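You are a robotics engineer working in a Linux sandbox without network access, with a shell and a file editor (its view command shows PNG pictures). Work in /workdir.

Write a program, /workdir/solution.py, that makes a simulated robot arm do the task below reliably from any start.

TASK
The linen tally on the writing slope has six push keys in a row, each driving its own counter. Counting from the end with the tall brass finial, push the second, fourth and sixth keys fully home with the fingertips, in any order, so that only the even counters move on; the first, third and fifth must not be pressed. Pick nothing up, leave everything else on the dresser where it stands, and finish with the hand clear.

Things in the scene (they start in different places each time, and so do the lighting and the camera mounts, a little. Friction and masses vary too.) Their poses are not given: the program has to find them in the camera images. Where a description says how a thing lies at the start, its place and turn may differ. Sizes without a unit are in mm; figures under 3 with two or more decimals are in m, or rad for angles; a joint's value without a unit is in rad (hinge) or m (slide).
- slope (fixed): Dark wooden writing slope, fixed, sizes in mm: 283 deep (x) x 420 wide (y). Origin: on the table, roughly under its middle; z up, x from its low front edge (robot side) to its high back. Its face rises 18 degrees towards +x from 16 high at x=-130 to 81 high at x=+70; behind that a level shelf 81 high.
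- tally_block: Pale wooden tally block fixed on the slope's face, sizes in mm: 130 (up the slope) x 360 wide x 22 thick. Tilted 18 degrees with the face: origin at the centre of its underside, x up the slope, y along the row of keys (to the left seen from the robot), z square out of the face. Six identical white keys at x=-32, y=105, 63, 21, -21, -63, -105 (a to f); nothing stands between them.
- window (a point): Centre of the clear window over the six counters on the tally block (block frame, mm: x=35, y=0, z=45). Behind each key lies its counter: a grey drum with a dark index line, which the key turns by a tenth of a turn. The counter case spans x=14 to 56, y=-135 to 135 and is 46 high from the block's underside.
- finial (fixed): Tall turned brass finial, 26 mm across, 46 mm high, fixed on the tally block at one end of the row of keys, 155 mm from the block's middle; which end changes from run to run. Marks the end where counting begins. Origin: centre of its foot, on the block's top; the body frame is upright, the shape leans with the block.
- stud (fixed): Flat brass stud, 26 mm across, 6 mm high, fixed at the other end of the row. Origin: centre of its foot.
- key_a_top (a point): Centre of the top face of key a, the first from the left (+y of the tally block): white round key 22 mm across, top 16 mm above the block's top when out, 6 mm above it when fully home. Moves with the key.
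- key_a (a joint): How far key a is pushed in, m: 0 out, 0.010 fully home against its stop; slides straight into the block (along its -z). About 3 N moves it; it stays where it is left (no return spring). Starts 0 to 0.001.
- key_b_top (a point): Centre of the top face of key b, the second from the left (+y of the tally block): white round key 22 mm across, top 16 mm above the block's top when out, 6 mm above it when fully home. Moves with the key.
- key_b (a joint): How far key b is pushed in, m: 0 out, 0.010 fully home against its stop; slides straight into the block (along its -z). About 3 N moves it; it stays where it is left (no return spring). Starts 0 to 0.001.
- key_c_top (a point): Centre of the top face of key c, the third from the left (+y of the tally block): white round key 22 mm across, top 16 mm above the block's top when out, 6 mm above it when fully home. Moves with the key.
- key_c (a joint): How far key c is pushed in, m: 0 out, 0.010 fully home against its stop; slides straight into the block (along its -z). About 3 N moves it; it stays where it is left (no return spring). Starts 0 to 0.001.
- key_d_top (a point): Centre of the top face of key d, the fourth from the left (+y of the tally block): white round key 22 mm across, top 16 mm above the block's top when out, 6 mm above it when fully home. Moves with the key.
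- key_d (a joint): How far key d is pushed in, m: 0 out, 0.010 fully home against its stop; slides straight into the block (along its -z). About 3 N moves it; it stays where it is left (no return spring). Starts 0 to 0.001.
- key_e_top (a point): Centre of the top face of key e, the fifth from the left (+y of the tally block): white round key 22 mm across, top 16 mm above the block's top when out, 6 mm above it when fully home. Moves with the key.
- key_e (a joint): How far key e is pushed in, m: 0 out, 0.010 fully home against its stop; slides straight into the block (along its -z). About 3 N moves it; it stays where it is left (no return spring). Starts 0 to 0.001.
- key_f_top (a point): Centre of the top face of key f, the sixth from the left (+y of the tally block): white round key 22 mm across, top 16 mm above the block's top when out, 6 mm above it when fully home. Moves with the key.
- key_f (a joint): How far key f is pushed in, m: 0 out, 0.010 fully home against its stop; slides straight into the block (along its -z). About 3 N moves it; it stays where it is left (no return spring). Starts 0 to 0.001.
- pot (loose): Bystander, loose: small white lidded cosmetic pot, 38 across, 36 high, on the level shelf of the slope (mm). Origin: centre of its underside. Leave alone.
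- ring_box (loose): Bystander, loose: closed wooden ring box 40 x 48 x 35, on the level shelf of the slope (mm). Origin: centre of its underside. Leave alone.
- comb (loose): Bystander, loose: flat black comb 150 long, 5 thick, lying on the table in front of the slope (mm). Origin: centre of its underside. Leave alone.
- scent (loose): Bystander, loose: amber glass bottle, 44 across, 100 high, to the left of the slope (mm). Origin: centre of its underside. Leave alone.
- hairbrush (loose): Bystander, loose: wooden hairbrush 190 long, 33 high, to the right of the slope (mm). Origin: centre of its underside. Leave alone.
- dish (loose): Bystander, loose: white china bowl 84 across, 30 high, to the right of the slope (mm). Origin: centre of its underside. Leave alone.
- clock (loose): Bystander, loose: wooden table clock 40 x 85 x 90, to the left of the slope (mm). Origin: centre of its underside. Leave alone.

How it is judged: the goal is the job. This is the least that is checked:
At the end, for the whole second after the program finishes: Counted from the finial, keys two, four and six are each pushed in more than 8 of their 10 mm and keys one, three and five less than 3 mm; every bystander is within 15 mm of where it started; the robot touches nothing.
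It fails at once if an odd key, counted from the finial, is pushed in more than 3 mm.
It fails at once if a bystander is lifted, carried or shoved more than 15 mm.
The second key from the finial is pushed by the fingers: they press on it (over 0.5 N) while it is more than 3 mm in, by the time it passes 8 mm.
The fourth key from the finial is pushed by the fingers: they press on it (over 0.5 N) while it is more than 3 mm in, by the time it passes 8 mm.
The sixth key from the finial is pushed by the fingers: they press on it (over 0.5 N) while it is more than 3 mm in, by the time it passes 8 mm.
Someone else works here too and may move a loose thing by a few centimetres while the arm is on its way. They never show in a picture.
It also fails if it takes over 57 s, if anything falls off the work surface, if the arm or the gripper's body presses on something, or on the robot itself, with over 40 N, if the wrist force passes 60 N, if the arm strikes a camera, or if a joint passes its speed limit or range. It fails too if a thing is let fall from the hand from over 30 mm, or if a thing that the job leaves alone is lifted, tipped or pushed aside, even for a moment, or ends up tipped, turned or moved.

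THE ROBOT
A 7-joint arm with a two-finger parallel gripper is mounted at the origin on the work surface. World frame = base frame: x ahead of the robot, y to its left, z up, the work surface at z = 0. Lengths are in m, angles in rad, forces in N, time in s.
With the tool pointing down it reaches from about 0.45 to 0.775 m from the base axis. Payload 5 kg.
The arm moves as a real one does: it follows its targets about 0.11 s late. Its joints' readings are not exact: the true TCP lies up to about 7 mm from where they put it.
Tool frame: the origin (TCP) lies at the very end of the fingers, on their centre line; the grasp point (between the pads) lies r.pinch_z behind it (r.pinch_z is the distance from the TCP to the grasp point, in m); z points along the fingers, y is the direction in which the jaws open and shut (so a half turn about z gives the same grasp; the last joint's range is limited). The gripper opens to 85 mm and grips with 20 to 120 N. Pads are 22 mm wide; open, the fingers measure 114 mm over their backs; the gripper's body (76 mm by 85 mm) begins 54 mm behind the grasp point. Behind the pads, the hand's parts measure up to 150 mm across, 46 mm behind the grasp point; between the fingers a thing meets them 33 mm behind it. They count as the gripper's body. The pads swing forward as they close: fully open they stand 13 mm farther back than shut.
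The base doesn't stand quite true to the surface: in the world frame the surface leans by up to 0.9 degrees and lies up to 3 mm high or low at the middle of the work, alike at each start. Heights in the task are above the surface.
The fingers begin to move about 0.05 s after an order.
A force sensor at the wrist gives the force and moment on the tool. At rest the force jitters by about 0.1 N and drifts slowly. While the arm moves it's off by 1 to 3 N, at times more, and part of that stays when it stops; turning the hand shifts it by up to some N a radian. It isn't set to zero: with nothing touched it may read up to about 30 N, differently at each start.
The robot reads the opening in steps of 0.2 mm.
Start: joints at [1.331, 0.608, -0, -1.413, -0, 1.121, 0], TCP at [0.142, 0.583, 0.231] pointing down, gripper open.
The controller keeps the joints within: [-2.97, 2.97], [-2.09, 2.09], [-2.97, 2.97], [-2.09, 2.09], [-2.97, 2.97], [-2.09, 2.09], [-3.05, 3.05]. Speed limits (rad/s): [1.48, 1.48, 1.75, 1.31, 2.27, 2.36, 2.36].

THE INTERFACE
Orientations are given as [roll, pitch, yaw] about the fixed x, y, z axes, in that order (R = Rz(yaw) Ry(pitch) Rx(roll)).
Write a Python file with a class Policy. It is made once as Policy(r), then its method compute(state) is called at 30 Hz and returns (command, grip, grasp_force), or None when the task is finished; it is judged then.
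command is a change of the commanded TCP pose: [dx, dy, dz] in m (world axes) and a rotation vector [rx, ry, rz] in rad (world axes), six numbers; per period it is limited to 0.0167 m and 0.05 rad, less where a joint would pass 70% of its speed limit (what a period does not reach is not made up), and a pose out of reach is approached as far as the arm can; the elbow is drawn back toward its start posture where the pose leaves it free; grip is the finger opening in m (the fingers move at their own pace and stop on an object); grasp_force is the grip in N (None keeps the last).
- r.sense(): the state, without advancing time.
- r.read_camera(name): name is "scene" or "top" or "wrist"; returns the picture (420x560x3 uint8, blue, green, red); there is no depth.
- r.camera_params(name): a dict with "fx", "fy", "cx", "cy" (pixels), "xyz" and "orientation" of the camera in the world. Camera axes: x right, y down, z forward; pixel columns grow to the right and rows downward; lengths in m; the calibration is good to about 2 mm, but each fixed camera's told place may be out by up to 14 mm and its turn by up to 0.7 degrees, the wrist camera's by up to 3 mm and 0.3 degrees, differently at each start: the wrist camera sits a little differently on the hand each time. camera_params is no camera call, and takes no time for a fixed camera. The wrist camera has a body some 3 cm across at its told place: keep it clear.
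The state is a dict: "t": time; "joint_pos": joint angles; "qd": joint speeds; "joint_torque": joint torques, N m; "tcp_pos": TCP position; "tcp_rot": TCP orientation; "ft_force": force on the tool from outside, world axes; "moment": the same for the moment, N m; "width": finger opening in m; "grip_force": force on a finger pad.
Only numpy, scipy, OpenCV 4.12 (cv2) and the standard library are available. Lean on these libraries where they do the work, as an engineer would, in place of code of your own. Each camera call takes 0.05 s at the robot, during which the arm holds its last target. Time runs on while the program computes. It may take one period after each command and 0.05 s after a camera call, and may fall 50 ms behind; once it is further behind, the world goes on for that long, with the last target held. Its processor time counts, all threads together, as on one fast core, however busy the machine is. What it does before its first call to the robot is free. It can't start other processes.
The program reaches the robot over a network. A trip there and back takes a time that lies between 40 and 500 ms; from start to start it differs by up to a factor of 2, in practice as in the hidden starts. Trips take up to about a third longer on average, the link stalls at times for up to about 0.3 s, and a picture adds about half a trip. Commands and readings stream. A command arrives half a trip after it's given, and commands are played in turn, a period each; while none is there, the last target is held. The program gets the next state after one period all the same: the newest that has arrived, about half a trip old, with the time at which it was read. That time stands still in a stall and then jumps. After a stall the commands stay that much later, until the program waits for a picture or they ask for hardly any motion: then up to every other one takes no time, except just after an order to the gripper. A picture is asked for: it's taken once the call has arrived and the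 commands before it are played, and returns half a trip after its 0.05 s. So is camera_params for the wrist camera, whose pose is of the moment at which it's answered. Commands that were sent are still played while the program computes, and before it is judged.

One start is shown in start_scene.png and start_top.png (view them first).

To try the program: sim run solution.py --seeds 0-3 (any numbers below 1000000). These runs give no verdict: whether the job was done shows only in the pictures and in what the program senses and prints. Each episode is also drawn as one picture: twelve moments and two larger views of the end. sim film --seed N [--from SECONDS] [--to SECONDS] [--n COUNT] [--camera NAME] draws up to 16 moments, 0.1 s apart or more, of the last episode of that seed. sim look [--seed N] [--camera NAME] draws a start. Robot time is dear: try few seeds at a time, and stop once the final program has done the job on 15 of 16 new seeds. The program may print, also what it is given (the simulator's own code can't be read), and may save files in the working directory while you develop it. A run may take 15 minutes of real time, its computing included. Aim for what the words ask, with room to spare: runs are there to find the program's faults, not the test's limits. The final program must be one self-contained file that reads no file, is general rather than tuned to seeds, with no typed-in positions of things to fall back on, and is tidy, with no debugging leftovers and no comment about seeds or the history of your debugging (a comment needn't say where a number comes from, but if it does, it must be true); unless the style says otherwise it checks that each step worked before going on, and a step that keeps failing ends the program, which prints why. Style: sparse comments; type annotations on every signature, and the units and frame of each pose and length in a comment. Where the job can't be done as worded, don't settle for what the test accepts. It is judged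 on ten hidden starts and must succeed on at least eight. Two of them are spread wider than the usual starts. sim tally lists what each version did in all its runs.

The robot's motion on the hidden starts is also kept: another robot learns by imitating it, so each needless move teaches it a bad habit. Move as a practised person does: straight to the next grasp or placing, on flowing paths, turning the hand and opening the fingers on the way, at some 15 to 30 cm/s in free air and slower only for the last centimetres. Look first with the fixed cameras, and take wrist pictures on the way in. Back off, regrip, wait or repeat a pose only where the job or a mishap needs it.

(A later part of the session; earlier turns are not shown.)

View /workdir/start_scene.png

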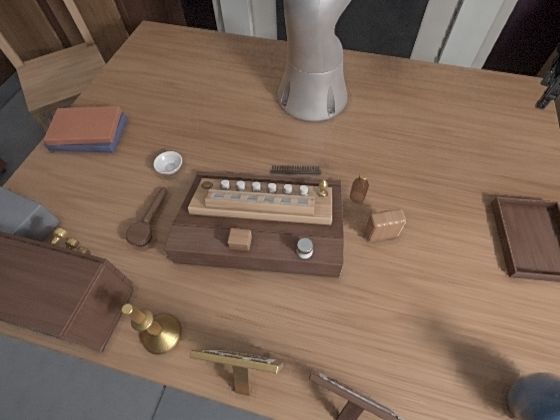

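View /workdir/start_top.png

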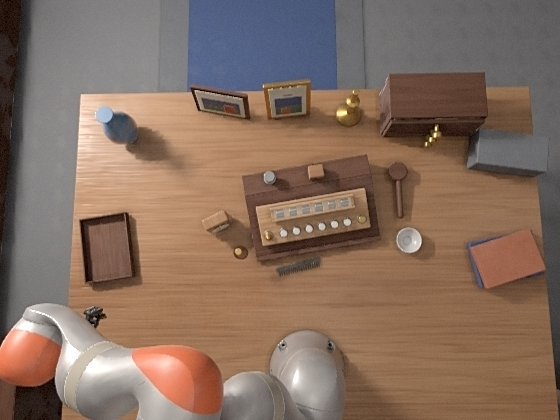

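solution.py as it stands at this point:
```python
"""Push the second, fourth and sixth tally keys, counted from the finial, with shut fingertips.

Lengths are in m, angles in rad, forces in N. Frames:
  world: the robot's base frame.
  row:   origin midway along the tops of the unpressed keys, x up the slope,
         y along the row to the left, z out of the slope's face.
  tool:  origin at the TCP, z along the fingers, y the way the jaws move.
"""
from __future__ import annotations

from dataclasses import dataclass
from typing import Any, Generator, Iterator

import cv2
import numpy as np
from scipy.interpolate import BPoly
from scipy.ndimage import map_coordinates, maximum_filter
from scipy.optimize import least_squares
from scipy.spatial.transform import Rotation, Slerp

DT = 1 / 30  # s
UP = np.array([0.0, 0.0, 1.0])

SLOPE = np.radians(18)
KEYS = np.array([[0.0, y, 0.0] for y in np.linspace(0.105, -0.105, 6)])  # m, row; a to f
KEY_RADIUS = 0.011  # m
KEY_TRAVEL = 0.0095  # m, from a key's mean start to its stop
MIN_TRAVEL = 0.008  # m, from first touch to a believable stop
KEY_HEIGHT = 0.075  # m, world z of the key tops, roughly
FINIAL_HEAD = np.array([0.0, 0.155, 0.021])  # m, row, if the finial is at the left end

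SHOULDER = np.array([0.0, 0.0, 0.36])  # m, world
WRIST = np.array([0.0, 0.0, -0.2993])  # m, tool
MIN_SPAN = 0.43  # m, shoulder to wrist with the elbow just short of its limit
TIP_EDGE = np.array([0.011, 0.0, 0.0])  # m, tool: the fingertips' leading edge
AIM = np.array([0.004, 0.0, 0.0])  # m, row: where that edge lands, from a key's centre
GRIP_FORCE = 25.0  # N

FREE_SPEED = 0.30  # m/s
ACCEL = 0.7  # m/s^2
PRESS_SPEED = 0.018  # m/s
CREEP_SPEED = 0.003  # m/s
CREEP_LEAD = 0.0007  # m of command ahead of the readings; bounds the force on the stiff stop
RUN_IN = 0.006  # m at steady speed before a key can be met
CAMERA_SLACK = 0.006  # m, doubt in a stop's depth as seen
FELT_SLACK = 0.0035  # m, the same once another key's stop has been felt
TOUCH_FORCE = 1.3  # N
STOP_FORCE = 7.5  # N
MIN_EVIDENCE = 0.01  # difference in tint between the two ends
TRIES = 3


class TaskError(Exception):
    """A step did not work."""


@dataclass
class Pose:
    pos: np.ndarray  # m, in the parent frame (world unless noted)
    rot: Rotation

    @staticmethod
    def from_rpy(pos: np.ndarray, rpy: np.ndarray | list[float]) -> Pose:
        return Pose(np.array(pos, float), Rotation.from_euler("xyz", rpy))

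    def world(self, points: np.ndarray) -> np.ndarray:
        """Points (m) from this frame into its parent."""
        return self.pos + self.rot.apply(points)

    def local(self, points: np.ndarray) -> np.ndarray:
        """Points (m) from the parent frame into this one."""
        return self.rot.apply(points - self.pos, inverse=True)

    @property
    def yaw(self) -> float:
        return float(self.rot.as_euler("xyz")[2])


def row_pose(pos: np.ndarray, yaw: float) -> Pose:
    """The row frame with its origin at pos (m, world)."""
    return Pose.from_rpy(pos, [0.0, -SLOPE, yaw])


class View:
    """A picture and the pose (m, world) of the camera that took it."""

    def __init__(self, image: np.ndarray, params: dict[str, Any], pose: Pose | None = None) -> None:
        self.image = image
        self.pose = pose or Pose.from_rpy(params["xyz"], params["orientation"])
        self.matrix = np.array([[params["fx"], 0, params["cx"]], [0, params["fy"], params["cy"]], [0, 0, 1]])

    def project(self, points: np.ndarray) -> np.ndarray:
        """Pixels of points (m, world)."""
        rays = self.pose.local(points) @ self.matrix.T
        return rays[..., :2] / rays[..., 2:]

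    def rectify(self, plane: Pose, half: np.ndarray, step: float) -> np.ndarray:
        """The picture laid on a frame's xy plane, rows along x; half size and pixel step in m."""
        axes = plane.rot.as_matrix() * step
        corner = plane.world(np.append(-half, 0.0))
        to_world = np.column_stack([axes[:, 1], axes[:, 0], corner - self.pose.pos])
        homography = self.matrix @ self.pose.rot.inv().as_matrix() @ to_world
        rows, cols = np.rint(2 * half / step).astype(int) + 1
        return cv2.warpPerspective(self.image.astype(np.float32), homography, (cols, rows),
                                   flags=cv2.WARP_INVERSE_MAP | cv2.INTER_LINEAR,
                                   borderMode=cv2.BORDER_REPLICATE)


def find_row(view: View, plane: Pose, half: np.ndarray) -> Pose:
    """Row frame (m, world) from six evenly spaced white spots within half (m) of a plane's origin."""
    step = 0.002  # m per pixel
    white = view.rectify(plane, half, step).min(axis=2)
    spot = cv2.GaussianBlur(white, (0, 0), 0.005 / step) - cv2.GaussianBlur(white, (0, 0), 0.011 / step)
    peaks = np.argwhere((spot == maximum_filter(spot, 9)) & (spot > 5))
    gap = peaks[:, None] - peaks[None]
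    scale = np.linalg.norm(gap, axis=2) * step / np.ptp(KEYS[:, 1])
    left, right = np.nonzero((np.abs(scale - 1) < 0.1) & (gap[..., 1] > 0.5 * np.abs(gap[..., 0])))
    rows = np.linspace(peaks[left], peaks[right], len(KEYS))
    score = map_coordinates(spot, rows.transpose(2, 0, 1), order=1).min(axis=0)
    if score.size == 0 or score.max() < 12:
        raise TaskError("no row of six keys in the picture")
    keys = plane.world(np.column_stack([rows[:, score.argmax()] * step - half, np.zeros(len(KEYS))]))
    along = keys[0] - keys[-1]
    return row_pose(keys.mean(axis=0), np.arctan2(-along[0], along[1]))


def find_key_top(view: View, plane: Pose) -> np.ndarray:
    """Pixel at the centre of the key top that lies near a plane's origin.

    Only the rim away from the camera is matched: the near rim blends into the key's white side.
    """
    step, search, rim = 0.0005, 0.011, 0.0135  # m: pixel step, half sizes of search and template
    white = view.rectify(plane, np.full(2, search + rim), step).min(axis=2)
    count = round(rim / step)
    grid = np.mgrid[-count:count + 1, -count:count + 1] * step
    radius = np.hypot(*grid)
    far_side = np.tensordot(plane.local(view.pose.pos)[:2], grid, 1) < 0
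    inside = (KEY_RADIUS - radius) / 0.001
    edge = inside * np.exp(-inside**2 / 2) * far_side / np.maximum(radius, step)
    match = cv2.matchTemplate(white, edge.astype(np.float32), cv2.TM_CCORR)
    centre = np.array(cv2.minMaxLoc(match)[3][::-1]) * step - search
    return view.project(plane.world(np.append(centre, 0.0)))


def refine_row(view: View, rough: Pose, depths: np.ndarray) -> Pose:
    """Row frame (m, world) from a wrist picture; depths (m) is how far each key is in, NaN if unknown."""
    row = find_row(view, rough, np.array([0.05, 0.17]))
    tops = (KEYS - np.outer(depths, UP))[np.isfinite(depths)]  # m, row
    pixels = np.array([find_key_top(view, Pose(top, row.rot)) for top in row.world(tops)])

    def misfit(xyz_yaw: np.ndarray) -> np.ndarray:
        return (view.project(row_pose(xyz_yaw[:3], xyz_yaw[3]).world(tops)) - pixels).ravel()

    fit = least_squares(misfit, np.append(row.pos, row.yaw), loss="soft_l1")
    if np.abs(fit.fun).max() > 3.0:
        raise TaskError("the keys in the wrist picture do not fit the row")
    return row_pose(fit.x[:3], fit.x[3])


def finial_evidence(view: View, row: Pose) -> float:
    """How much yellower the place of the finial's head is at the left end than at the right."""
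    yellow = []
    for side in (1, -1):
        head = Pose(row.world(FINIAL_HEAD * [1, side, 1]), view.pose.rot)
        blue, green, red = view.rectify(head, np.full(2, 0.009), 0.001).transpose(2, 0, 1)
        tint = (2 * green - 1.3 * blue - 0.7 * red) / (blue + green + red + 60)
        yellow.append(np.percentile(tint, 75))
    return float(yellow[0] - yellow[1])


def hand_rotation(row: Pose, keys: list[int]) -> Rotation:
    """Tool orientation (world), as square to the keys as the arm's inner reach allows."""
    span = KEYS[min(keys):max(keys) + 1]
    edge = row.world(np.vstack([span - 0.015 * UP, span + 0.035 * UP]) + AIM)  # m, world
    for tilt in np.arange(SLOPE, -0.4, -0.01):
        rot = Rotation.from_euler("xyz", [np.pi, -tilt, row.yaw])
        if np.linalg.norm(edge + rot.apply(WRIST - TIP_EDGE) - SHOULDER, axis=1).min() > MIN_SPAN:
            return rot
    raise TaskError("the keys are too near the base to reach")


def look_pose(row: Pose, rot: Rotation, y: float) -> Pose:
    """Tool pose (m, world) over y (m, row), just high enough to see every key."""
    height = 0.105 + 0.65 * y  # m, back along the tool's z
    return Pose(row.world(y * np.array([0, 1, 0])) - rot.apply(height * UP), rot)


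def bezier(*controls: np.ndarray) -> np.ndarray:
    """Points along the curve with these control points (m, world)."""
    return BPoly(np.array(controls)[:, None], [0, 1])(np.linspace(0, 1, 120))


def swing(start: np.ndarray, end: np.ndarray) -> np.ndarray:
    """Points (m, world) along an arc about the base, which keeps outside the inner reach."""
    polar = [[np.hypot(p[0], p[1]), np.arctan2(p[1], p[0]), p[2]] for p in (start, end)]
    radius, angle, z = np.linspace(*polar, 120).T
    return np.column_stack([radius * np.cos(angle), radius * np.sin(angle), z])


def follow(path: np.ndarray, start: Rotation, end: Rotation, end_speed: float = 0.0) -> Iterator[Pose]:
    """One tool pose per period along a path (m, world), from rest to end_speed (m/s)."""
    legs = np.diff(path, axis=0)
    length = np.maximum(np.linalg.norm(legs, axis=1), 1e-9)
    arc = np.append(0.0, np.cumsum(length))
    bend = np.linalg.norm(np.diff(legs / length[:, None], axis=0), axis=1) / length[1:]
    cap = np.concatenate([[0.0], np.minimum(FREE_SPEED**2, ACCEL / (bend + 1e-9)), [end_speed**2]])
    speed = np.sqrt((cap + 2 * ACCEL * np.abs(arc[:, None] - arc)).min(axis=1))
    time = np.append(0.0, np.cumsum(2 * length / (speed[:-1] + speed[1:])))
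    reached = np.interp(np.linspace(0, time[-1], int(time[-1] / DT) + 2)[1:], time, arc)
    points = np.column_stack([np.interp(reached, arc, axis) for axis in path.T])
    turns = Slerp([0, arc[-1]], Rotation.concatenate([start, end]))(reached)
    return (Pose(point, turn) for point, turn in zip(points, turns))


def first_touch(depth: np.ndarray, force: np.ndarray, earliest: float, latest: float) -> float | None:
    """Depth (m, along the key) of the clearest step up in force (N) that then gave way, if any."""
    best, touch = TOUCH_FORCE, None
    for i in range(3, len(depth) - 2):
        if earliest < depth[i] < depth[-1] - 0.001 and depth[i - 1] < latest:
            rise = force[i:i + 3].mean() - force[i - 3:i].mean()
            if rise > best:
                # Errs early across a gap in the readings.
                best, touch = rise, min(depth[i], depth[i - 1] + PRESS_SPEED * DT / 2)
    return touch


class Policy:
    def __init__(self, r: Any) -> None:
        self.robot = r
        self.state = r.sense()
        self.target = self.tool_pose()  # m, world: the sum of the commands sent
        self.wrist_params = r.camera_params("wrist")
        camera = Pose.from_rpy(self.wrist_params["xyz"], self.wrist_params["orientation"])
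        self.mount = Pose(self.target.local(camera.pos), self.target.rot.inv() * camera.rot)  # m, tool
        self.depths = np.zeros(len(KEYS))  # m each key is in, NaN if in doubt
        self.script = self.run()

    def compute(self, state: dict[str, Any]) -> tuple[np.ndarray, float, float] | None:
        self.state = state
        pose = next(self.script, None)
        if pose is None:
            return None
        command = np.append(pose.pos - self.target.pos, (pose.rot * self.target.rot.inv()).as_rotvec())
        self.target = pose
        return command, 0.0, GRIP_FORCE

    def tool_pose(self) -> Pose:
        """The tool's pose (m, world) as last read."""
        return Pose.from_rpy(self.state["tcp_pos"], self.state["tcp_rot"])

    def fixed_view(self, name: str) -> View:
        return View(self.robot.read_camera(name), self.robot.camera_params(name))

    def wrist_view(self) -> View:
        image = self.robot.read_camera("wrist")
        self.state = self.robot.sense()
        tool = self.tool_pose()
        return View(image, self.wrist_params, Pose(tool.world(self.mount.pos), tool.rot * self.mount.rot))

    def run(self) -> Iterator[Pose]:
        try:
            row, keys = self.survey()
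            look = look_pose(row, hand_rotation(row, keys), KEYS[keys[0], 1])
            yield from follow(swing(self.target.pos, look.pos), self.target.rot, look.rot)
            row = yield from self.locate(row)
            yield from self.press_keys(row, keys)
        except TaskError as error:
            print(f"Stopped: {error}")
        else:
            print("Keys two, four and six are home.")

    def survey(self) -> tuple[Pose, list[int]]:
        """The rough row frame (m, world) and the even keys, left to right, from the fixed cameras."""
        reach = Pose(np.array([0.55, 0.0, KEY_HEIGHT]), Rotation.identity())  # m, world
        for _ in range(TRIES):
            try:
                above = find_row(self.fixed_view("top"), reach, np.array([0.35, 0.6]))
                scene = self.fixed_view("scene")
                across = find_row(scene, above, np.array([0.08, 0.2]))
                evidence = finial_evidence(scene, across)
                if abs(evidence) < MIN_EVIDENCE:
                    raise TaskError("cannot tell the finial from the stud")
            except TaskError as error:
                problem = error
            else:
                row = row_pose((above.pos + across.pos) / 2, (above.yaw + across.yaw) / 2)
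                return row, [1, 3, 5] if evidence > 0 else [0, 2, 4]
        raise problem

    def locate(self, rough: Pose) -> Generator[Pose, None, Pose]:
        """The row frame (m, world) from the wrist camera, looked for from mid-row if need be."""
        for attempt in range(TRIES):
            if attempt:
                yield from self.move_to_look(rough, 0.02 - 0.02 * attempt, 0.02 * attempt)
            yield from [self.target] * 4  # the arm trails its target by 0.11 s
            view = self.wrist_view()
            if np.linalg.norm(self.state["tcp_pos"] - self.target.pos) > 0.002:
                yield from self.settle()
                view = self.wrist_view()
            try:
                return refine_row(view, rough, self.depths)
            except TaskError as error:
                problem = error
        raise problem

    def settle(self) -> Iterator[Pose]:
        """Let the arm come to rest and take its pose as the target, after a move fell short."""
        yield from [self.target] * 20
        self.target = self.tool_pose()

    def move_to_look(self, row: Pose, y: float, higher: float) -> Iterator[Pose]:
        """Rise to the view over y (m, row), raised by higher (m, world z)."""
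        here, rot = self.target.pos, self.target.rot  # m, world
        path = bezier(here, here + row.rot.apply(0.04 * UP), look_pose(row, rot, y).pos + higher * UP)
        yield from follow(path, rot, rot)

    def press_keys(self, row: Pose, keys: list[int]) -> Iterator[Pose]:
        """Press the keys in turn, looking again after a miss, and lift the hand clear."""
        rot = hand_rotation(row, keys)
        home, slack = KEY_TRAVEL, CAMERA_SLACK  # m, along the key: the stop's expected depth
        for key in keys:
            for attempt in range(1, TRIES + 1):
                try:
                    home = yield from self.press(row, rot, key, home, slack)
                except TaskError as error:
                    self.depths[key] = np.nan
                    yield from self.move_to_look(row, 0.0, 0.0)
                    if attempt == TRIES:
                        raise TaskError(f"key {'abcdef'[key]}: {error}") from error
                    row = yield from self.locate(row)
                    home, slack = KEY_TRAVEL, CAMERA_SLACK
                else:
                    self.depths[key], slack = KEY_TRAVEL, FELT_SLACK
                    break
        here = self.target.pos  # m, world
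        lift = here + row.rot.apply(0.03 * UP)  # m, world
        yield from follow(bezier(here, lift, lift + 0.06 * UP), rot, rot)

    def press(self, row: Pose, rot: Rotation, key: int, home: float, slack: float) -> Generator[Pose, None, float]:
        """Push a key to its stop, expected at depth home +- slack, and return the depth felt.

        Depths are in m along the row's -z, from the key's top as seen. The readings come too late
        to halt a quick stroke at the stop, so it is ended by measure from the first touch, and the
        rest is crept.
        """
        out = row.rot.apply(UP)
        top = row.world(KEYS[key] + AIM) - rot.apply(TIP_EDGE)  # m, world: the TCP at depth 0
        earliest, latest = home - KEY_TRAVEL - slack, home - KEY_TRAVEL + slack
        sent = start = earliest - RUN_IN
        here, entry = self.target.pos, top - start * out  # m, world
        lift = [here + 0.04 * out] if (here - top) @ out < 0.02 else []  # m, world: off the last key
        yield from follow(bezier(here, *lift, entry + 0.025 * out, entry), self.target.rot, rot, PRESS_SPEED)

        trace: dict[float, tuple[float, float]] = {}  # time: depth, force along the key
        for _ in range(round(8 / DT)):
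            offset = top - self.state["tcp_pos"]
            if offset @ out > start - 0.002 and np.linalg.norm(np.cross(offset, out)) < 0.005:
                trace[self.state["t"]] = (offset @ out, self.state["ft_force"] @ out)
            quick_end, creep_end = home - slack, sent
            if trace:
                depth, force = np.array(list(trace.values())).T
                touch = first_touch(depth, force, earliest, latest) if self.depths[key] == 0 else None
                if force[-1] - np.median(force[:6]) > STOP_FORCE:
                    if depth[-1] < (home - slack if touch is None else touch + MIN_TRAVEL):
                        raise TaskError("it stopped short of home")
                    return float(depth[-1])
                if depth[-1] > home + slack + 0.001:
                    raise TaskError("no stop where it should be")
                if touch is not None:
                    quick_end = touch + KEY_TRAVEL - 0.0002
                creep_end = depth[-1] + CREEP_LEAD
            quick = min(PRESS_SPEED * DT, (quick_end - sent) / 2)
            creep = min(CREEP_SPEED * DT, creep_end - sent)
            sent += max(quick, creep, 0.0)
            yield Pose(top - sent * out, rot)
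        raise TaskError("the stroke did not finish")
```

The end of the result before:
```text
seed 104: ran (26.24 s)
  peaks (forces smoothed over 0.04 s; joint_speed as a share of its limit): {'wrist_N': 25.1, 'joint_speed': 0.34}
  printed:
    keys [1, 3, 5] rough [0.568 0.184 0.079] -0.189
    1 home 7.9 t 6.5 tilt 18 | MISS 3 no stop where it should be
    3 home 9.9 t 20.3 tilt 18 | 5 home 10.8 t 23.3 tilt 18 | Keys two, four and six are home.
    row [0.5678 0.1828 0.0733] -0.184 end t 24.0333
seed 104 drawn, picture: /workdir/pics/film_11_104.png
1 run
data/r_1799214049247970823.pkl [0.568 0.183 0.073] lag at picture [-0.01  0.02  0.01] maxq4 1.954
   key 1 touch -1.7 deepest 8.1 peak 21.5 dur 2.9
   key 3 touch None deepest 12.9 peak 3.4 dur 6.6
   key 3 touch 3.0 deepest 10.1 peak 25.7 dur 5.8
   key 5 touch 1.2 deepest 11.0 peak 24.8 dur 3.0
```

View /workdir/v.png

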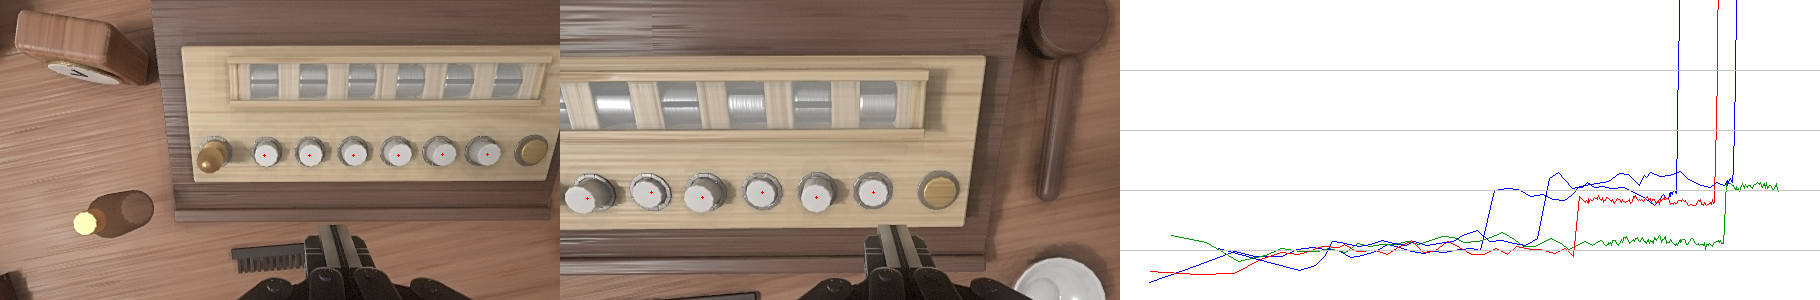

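```bash
cd /workdir; sed -i 's|round(8 / DT)|round(12 / DT)|' solution.py; cat solution.py tail.py > dev.py; sim run dev.py --seeds 200-207 | grep -v drawn; python3 an.py 8
```

View /workdir/v.png

```text
seed 200: ran (16.71 s)
  peaks (forces smoothed over 0.04 s; joint_speed as a share of its limit): {'wrist_N': 24.71, 'joint_speed': 0.4}
  printed:
    keys [1, 3, 5] rough [0.519 0.048 0.076] -0.157
    1 home 6.3 t 7.3 tilt 12 | 3 home 7.1 t 10.5 tilt 12 | 5 home 8.1 t 13.5 tilt 12 | Keys two, four and six are home.
    row [0.5213 0.0568 0.0694] -0.156 end t 14.2333
seed 201: ran (17.69 s)
  peaks (forces smoothed over 0.04 s; joint_speed as a share of its limit): {'wrist_N': 19.62, 'joint_speed': 0.32}
  printed:
    keys [1, 3, 5] rough [0.428 0.115 0.075] 0.038
    1 home 9.0 t 8.2 tilt -4 | 3 home 10.0 t 11.2 tilt -4 | 5 home 11.1 t 14.5 tilt -4 | Keys two, four and six are home.
    row [0.424  0.1065 0.0708] 0.044 end t 15.225
seed 202: ran (17.52 s)
  peaks (forces smoothed over 0.04 s; joint_speed as a share of its limit): {'wrist_N': 23.37, 'joint_speed': 0.42}
  printed:
    keys [0, 2, 4] rough [0.513 0.056 0.074] 0.096
    0 home 8.1 t 7.8 tilt 11 | 2 home 9.0 t 10.9 tilt 11 | 4 home 10.0 t 14.3 tilt 11 | Keys two, four and six are home.
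    row [0.5028 0.0609 0.0706] 0.094 end t 15.0833
seed 203: ran (16.95 s)
  peaks (forces smoothed over 0.04 s; joint_speed as a share of its limit): {'wrist_N': 23.16, 'joint_speed': 0.37}
  printed:
    keys [1, 3, 5] rough [ 0.482 -0.041  0.079] -0.124
    1 home 4.3 t 7.8 tilt 5 | 3 home 5.4 t 10.9 tilt 5 | 5 home 6.4 t 13.6 tilt 5 | Keys two, four and six are home.
    row [ 0.47   -0.0501  0.065 ] -0.131 end t 14.3667
seed 204: ran (15.57 s)
  peaks (forces smoothed over 0.04 s; joint_speed as a share of its limit): {'wrist_N': 24.43, 'joint_speed': 0.37}
  printed:
    keys [1, 3, 5] rough [0.53  0.111 0.073] -0.139
    1 home 6.7 t 6.7 tilt 12 | 3 home 7.6 t 9.8 tilt 12 | 5 home 8.5 t 12.6 tilt 12 | Keys two, four and six are home.
    row [0.5211 0.118  0.07  ] -0.132 end t 13.3083
seed 205: ran (16.75 s)
  peaks (forces smoothed over 0.04 s; joint_speed as a share of its limit): {'wrist_N': 32.58, 'joint_speed': 0.47}
  printed:
    keys [1, 3, 5] rough [0.554 0.009 0.073] -0.15
    1 home 8.0 t 7.8 tilt 18 | 3 home 9.1 t 10.8 tilt 18 | 5 home 10.2 t 13.7 tilt 18 | Keys two, four and six are home.
    row [0.5556 0.0097 0.0717] -0.157 end t 14.4417
seed 206: ran (16.68 s)
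  peaks (forces smoothed over 0.04 s; joint_speed as a share of its limit): {'wrist_N': 29.97, 'joint_speed': 0.49}
  printed:
    keys [0, 2, 4] rough [0.538 0.014 0.075] -0.087
    0 home 5.4 t 7.2 tilt 18 | 2 home 6.3 t 10.4 tilt 18 | 4 home 7.1 t 13.5 tilt 18 | Keys two, four and six are home.
    row [0.5424 0.0108 0.0692] -0.084 end t 14.2
seed 207: ran (16.16 s)
  peaks (forces smoothed over 0.04 s; joint_speed as a share of its limit): {'wrist_N': 19.39, 'joint_speed': 0.33}
  printed:
    keys [0, 2, 4] rough [0.421 0.023 0.075] 0.039
    0 home 6.7 t 7.2 tilt -3 | 2 home 7.7 t 9.8 tilt -3 | 4 home 8.7 t 13.0 tilt -3 | Keys two, four and six are home.
    row [0.4311 0.0269 0.0688] 0.04 end t 13.7167
8 run
data/r_1799214075168697188.pkl [0.424 0.107 0.071] lag at picture [0.   0.01 0.  ] maxq4 2.023
   key 1 touch -2.0 deepest 9.3 peak 17.7 dur 4.3
   key 3 touch 0.5 deepest 10.3 peak 18.6 dur 3.0
   key 5 touch 1.0 deepest 11.4 peak 20.2 dur 3.3
data/r_1799214075341981668.pkl [0.521 0.057 0.069] lag at picture [ 0.01 -0.03  0.01] maxq4 2.026
   key 1 touch -3.2 deepest 6.5 peak 21.3 dur 2.9
   key 3 touch -2.7 deepest 7.4 peak 20.2 dur 3.2
   key 5 touch -1.3 deepest 8.4 peak 25.3 dur 3.0
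data/r_1799214075366203867.pkl [ 0.47  -0.05   0.065] lag at picture [ 0.01 -0.01  0.01] maxq4 2.03
   key 1 touch -5.6 deepest 4.7 peak 23.4 dur 3.1
   key 3 touch -4.2 deepest 5.6 peak 21.2 dur 3.2
   key 5 touch -2.7 deepest 6.6 peak 15.7 dur 2.7
data/r_1799214076345236998.pkl [0.503 0.061 0.071] lag at picture [-0.    0.03  0.  ] maxq4 2.023
   key 0 touch -2.4 deepest 8.4 peak 24.2 dur 3.8
   key 2 touch -0.6 deepest 9.2 peak 19.9 dur 3.0
   key 4 touch -0.3 deepest 10.3 peak 22.5 dur 3.5
data/r_1799214089590312589.pkl [0.521 0.118 0.07 ] lag at picture [-0.    0.02  0.  ] maxq4 2.02
   key 1 touch -2.9 deepest 7.0 peak 17.8 dur 2.8
   key 3 touch -2.4 deepest 7.9 peak 23.5 dur 3.1
   key 5 touch -0.8 deepest 8.8 peak 25.1 dur 2.8
data/r_1799214091232344141.pkl [0.431 0.027 0.069] lag at picture [0.01 0.02 0.  ] maxq4 2.023
   key 0 touch -2.9 deepest 7.0 peak 17.4 dur 3.1
   key 2 touch -1.3 deepest 7.8 peak 13.4 dur 2.6
   key 4 touch -1.2 deepest 9.0 peak 19.8 dur 3.2
data/r_1799214091487724806.pkl [0.556 0.01  0.072] lag at picture [-0.    0.05  0.01] maxq4 2.005
   key 1 touch -2.3 deepest 8.2 peak 24.0 dur 3.3
   key 3 touch -0.7 deepest 9.3 peak 24.3 dur 3.1
   key 5 touch 1.0 deepest 10.5 peak 33.2 dur 2.9
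data/r_1799214091964986807.pkl [0.542 0.011 0.069] lag at picture [ 0.01 -0.02  0.01] maxq4 2.03
   key 0 touch -3.9 deepest 5.7 peak 30.0 dur 2.9
   key 2 touch -3.6 deepest 6.5 peak 28.5 dur 3.2
   key 4 touch -2.3 deepest 7.4 peak 29.2 dur 3.1
```

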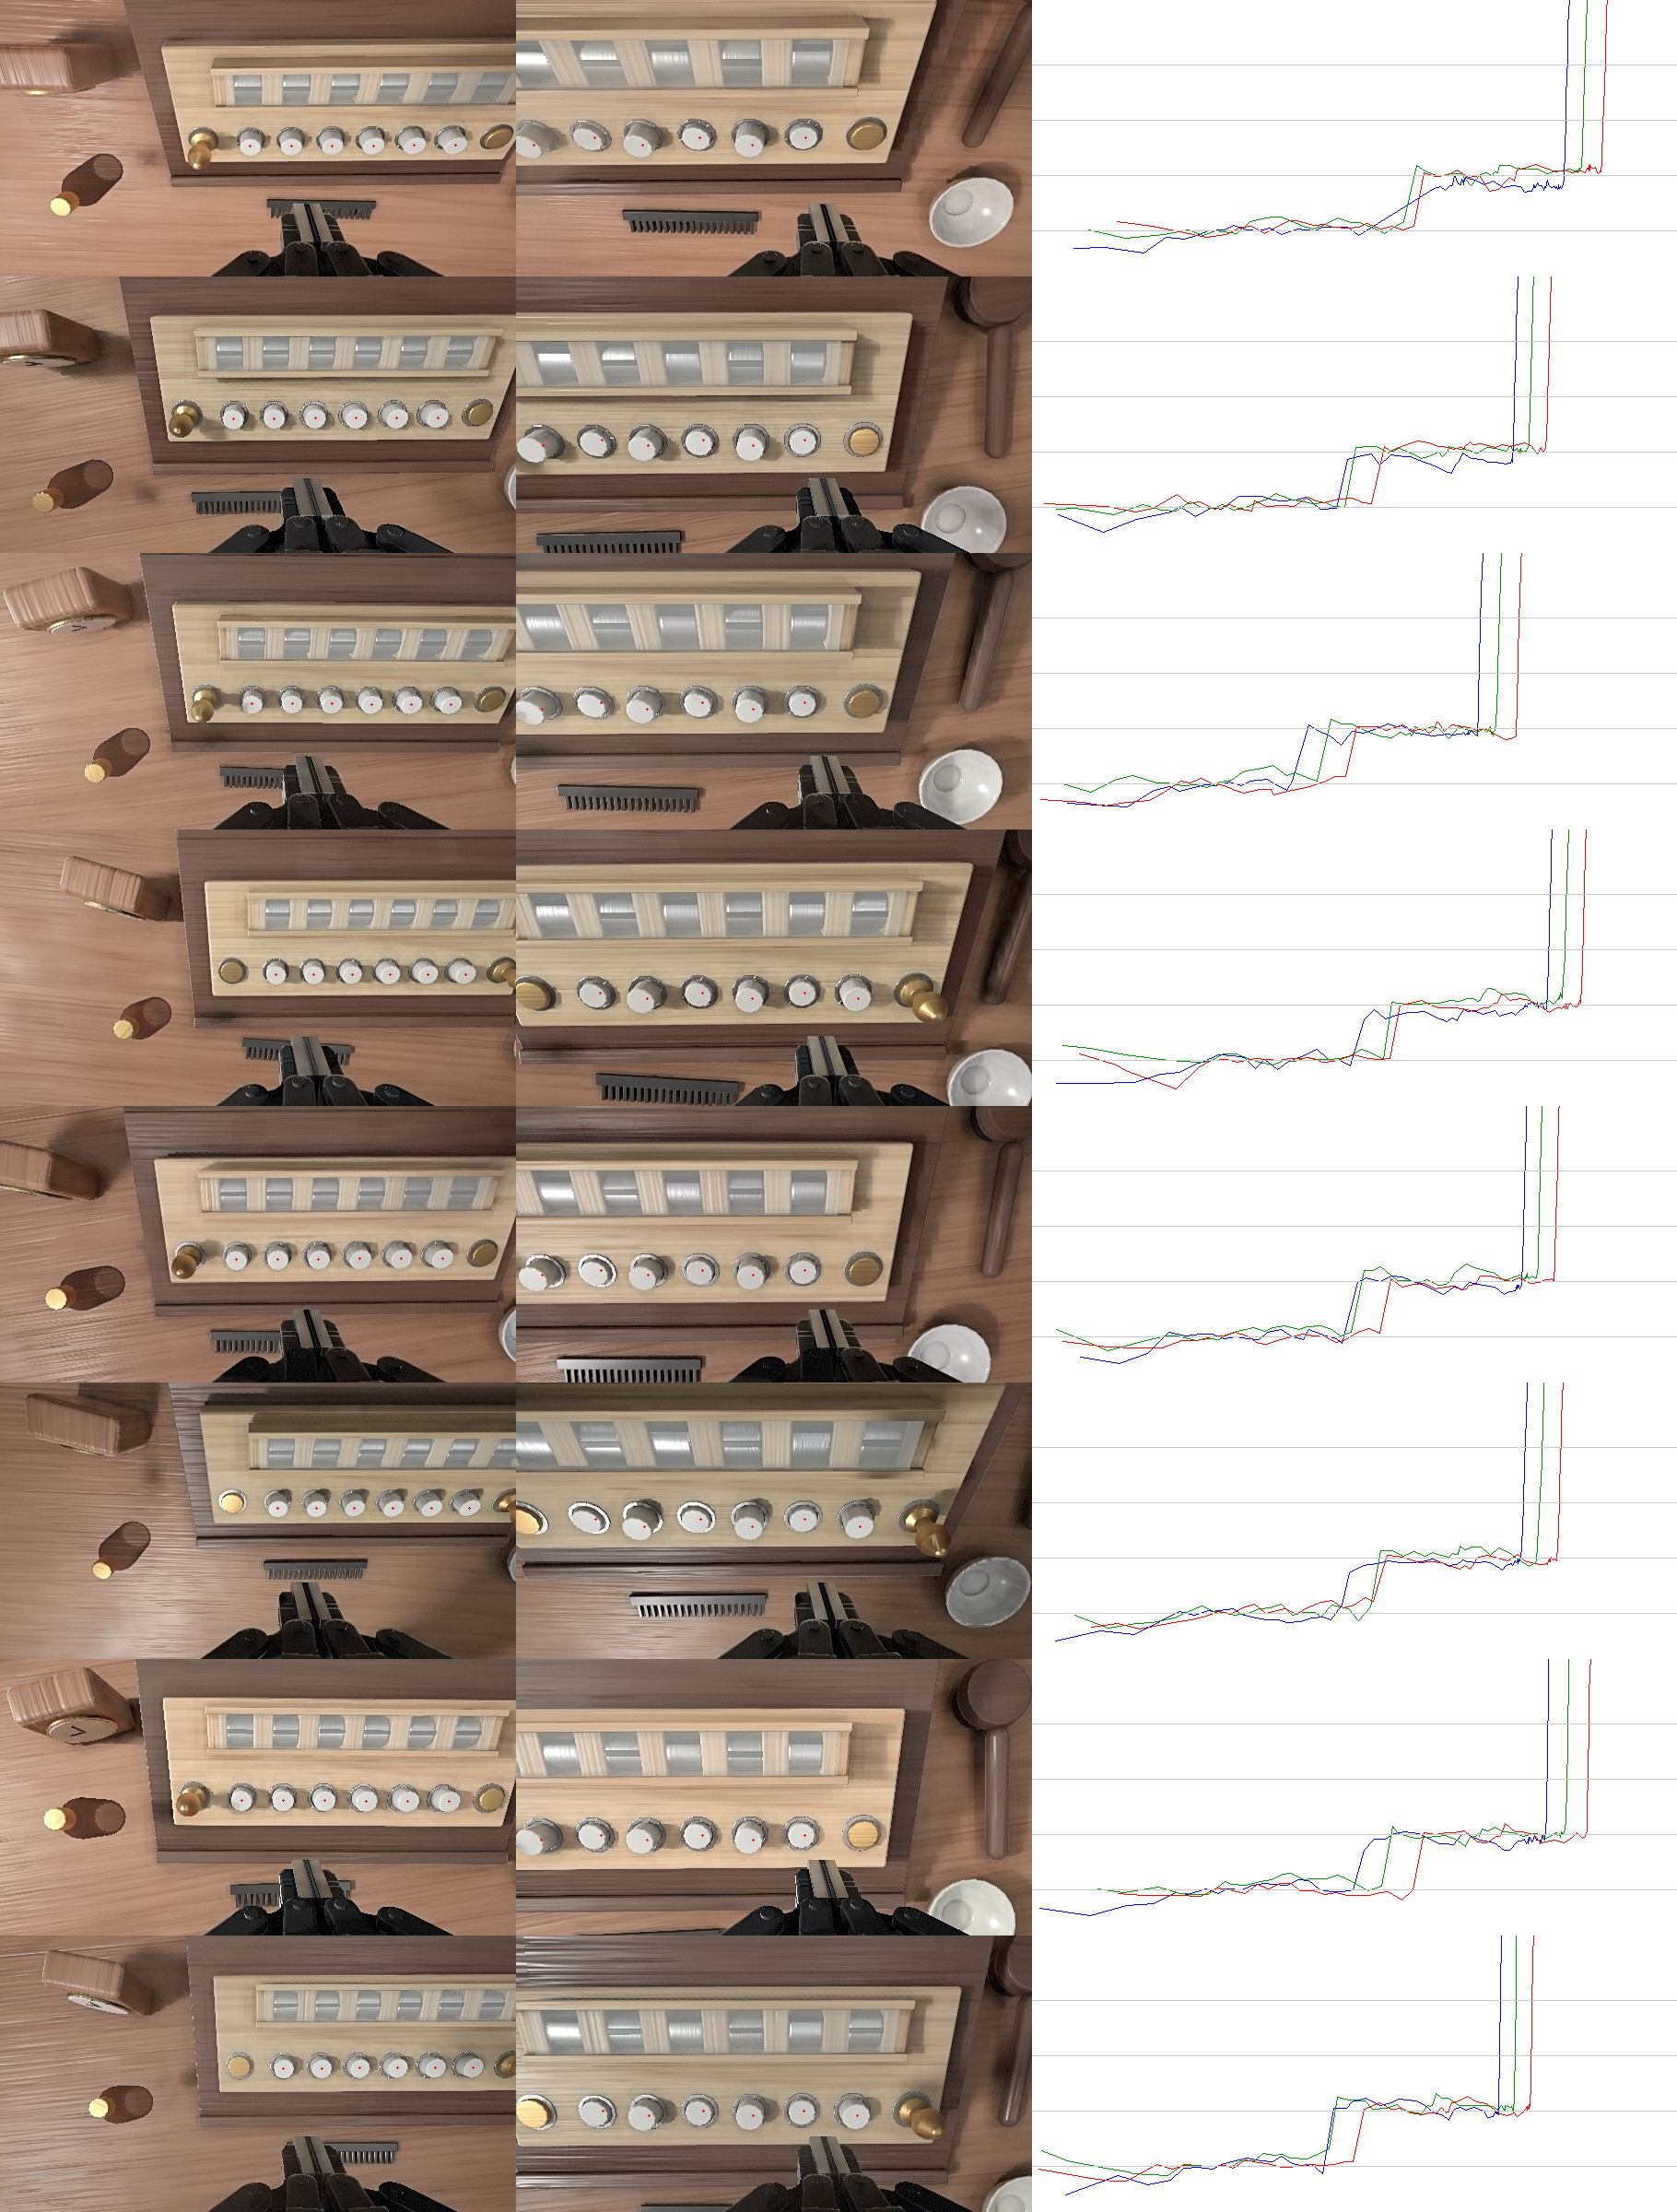

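```bash
cd /workdir; cat > t6.py <<'E'
import solution as S
from solution import *
import pickle,glob
rows=[]
for f in sorted(glob.glob('data/r_*.pkl')):
    log,views,pr,wp,sc=pickle.load(open(f,'rb'))
    row=row_pose(pr[0][3],pr[0][4]); v=views[0]; V=View(v[0],wp,Pose(v[1],Rotation.from_quat(v[2])))
    px=np.array([find_key_top(V,Pose(t,row.rot)) for t in row.world(KEYS)])
    res=px-V.project(row.world(KEYS)); print(row.pos.round(3),'home',round(pr[1][6]*1e3,1),res[:,0].round(1),res[:,1].round(1))
    im=V.rectify(row,np.array([.022,.13]),.00016).clip(0,255).astype(np.uint8).copy()
    for y in KEYS[:,1]: cv2.circle(im,(int((y+.13)/.00016),int(.022/.00016)),int(.011/.00016),(0,0,255),1)
    rows.append(im[::-1,::-1])
cv2.imwrite('v.png',np.vstack([rows[i] for i in (3,6,7,8,10,12)]))
E
python3 t6.py
```

View /workdir/v.png

```text
[0.399 0.187 0.072] home 9.9 [ 0.   0.  -0.1  0.   0.   0. ] [0.  0.  0.4 0.  0.  0. ]
[ 0.498 -0.143  0.068] home 7.6 [-0.   0.   0.   0.4  0.5  0. ] [0.4 0.  0.  0.4 0.  0. ]
[ 0.46  -0.11   0.069] home 8.7 [0. 0. 0. 0. 0. 0.] [0. 0. 0. 0. 0. 0.]
[ 0.425 -0.054  0.069] home 9.5 [-0.5  0.   0.   0.4  0.  -0.2] [0.  0.  0.  0.4 0.  0.4]
[0.568 0.181 0.072] home 7.9 [0.  0.  0.  0.5 0.4 0.4] [0.5 0.  0.  0.5 0.5 0.5]
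[0.424 0.107 0.071] home 9.0 [ 0.  -0.   0.   0.   0.   0.3] [0.  0.4 0.  0.  0.  0.4]
[0.521 0.057 0.069] home 6.3 [ 0.   0.   0.   0.5  0.4 -0.5] [0.5 0.  0.  0.5 0.5 0. ]
[ 0.47  -0.05   0.065] home 4.3 [ 0.  -0.   0.4  0.4  0.4  0.3] [0.5 0.5 0.5 0.5 0.5 0.5]
[0.503 0.061 0.071] home 8.1 [-0.   0.  -0.5  0.   0.   0. ] [ 0.5  0.  -0.   0.   0.   0. ]
[0.521 0.118 0.07 ] home 6.7 [0. 0. 0. 0. 0. 0.] [ 0.5  0.  -0.5  0.   0.   0. ]
[0.431 0.027 0.069] home 6.7 [-0.  -0.1  0.   0.3  0.8  0. ] [0.4 0.4 0.  0.4 0.4 0. ]
[0.556 0.01  0.072] home 8.0 [ 0.   0.   0.   0.   0.4 -0.5] [ 0.   0.  -0.5  0.   0.5 -0. ]
[0.542 0.011 0.069] home 5.4 [-0.  -0.   0.   0.5  0.5  0. ] [ 0.5  0.5  0.  -0.  -0.   0. ]
```

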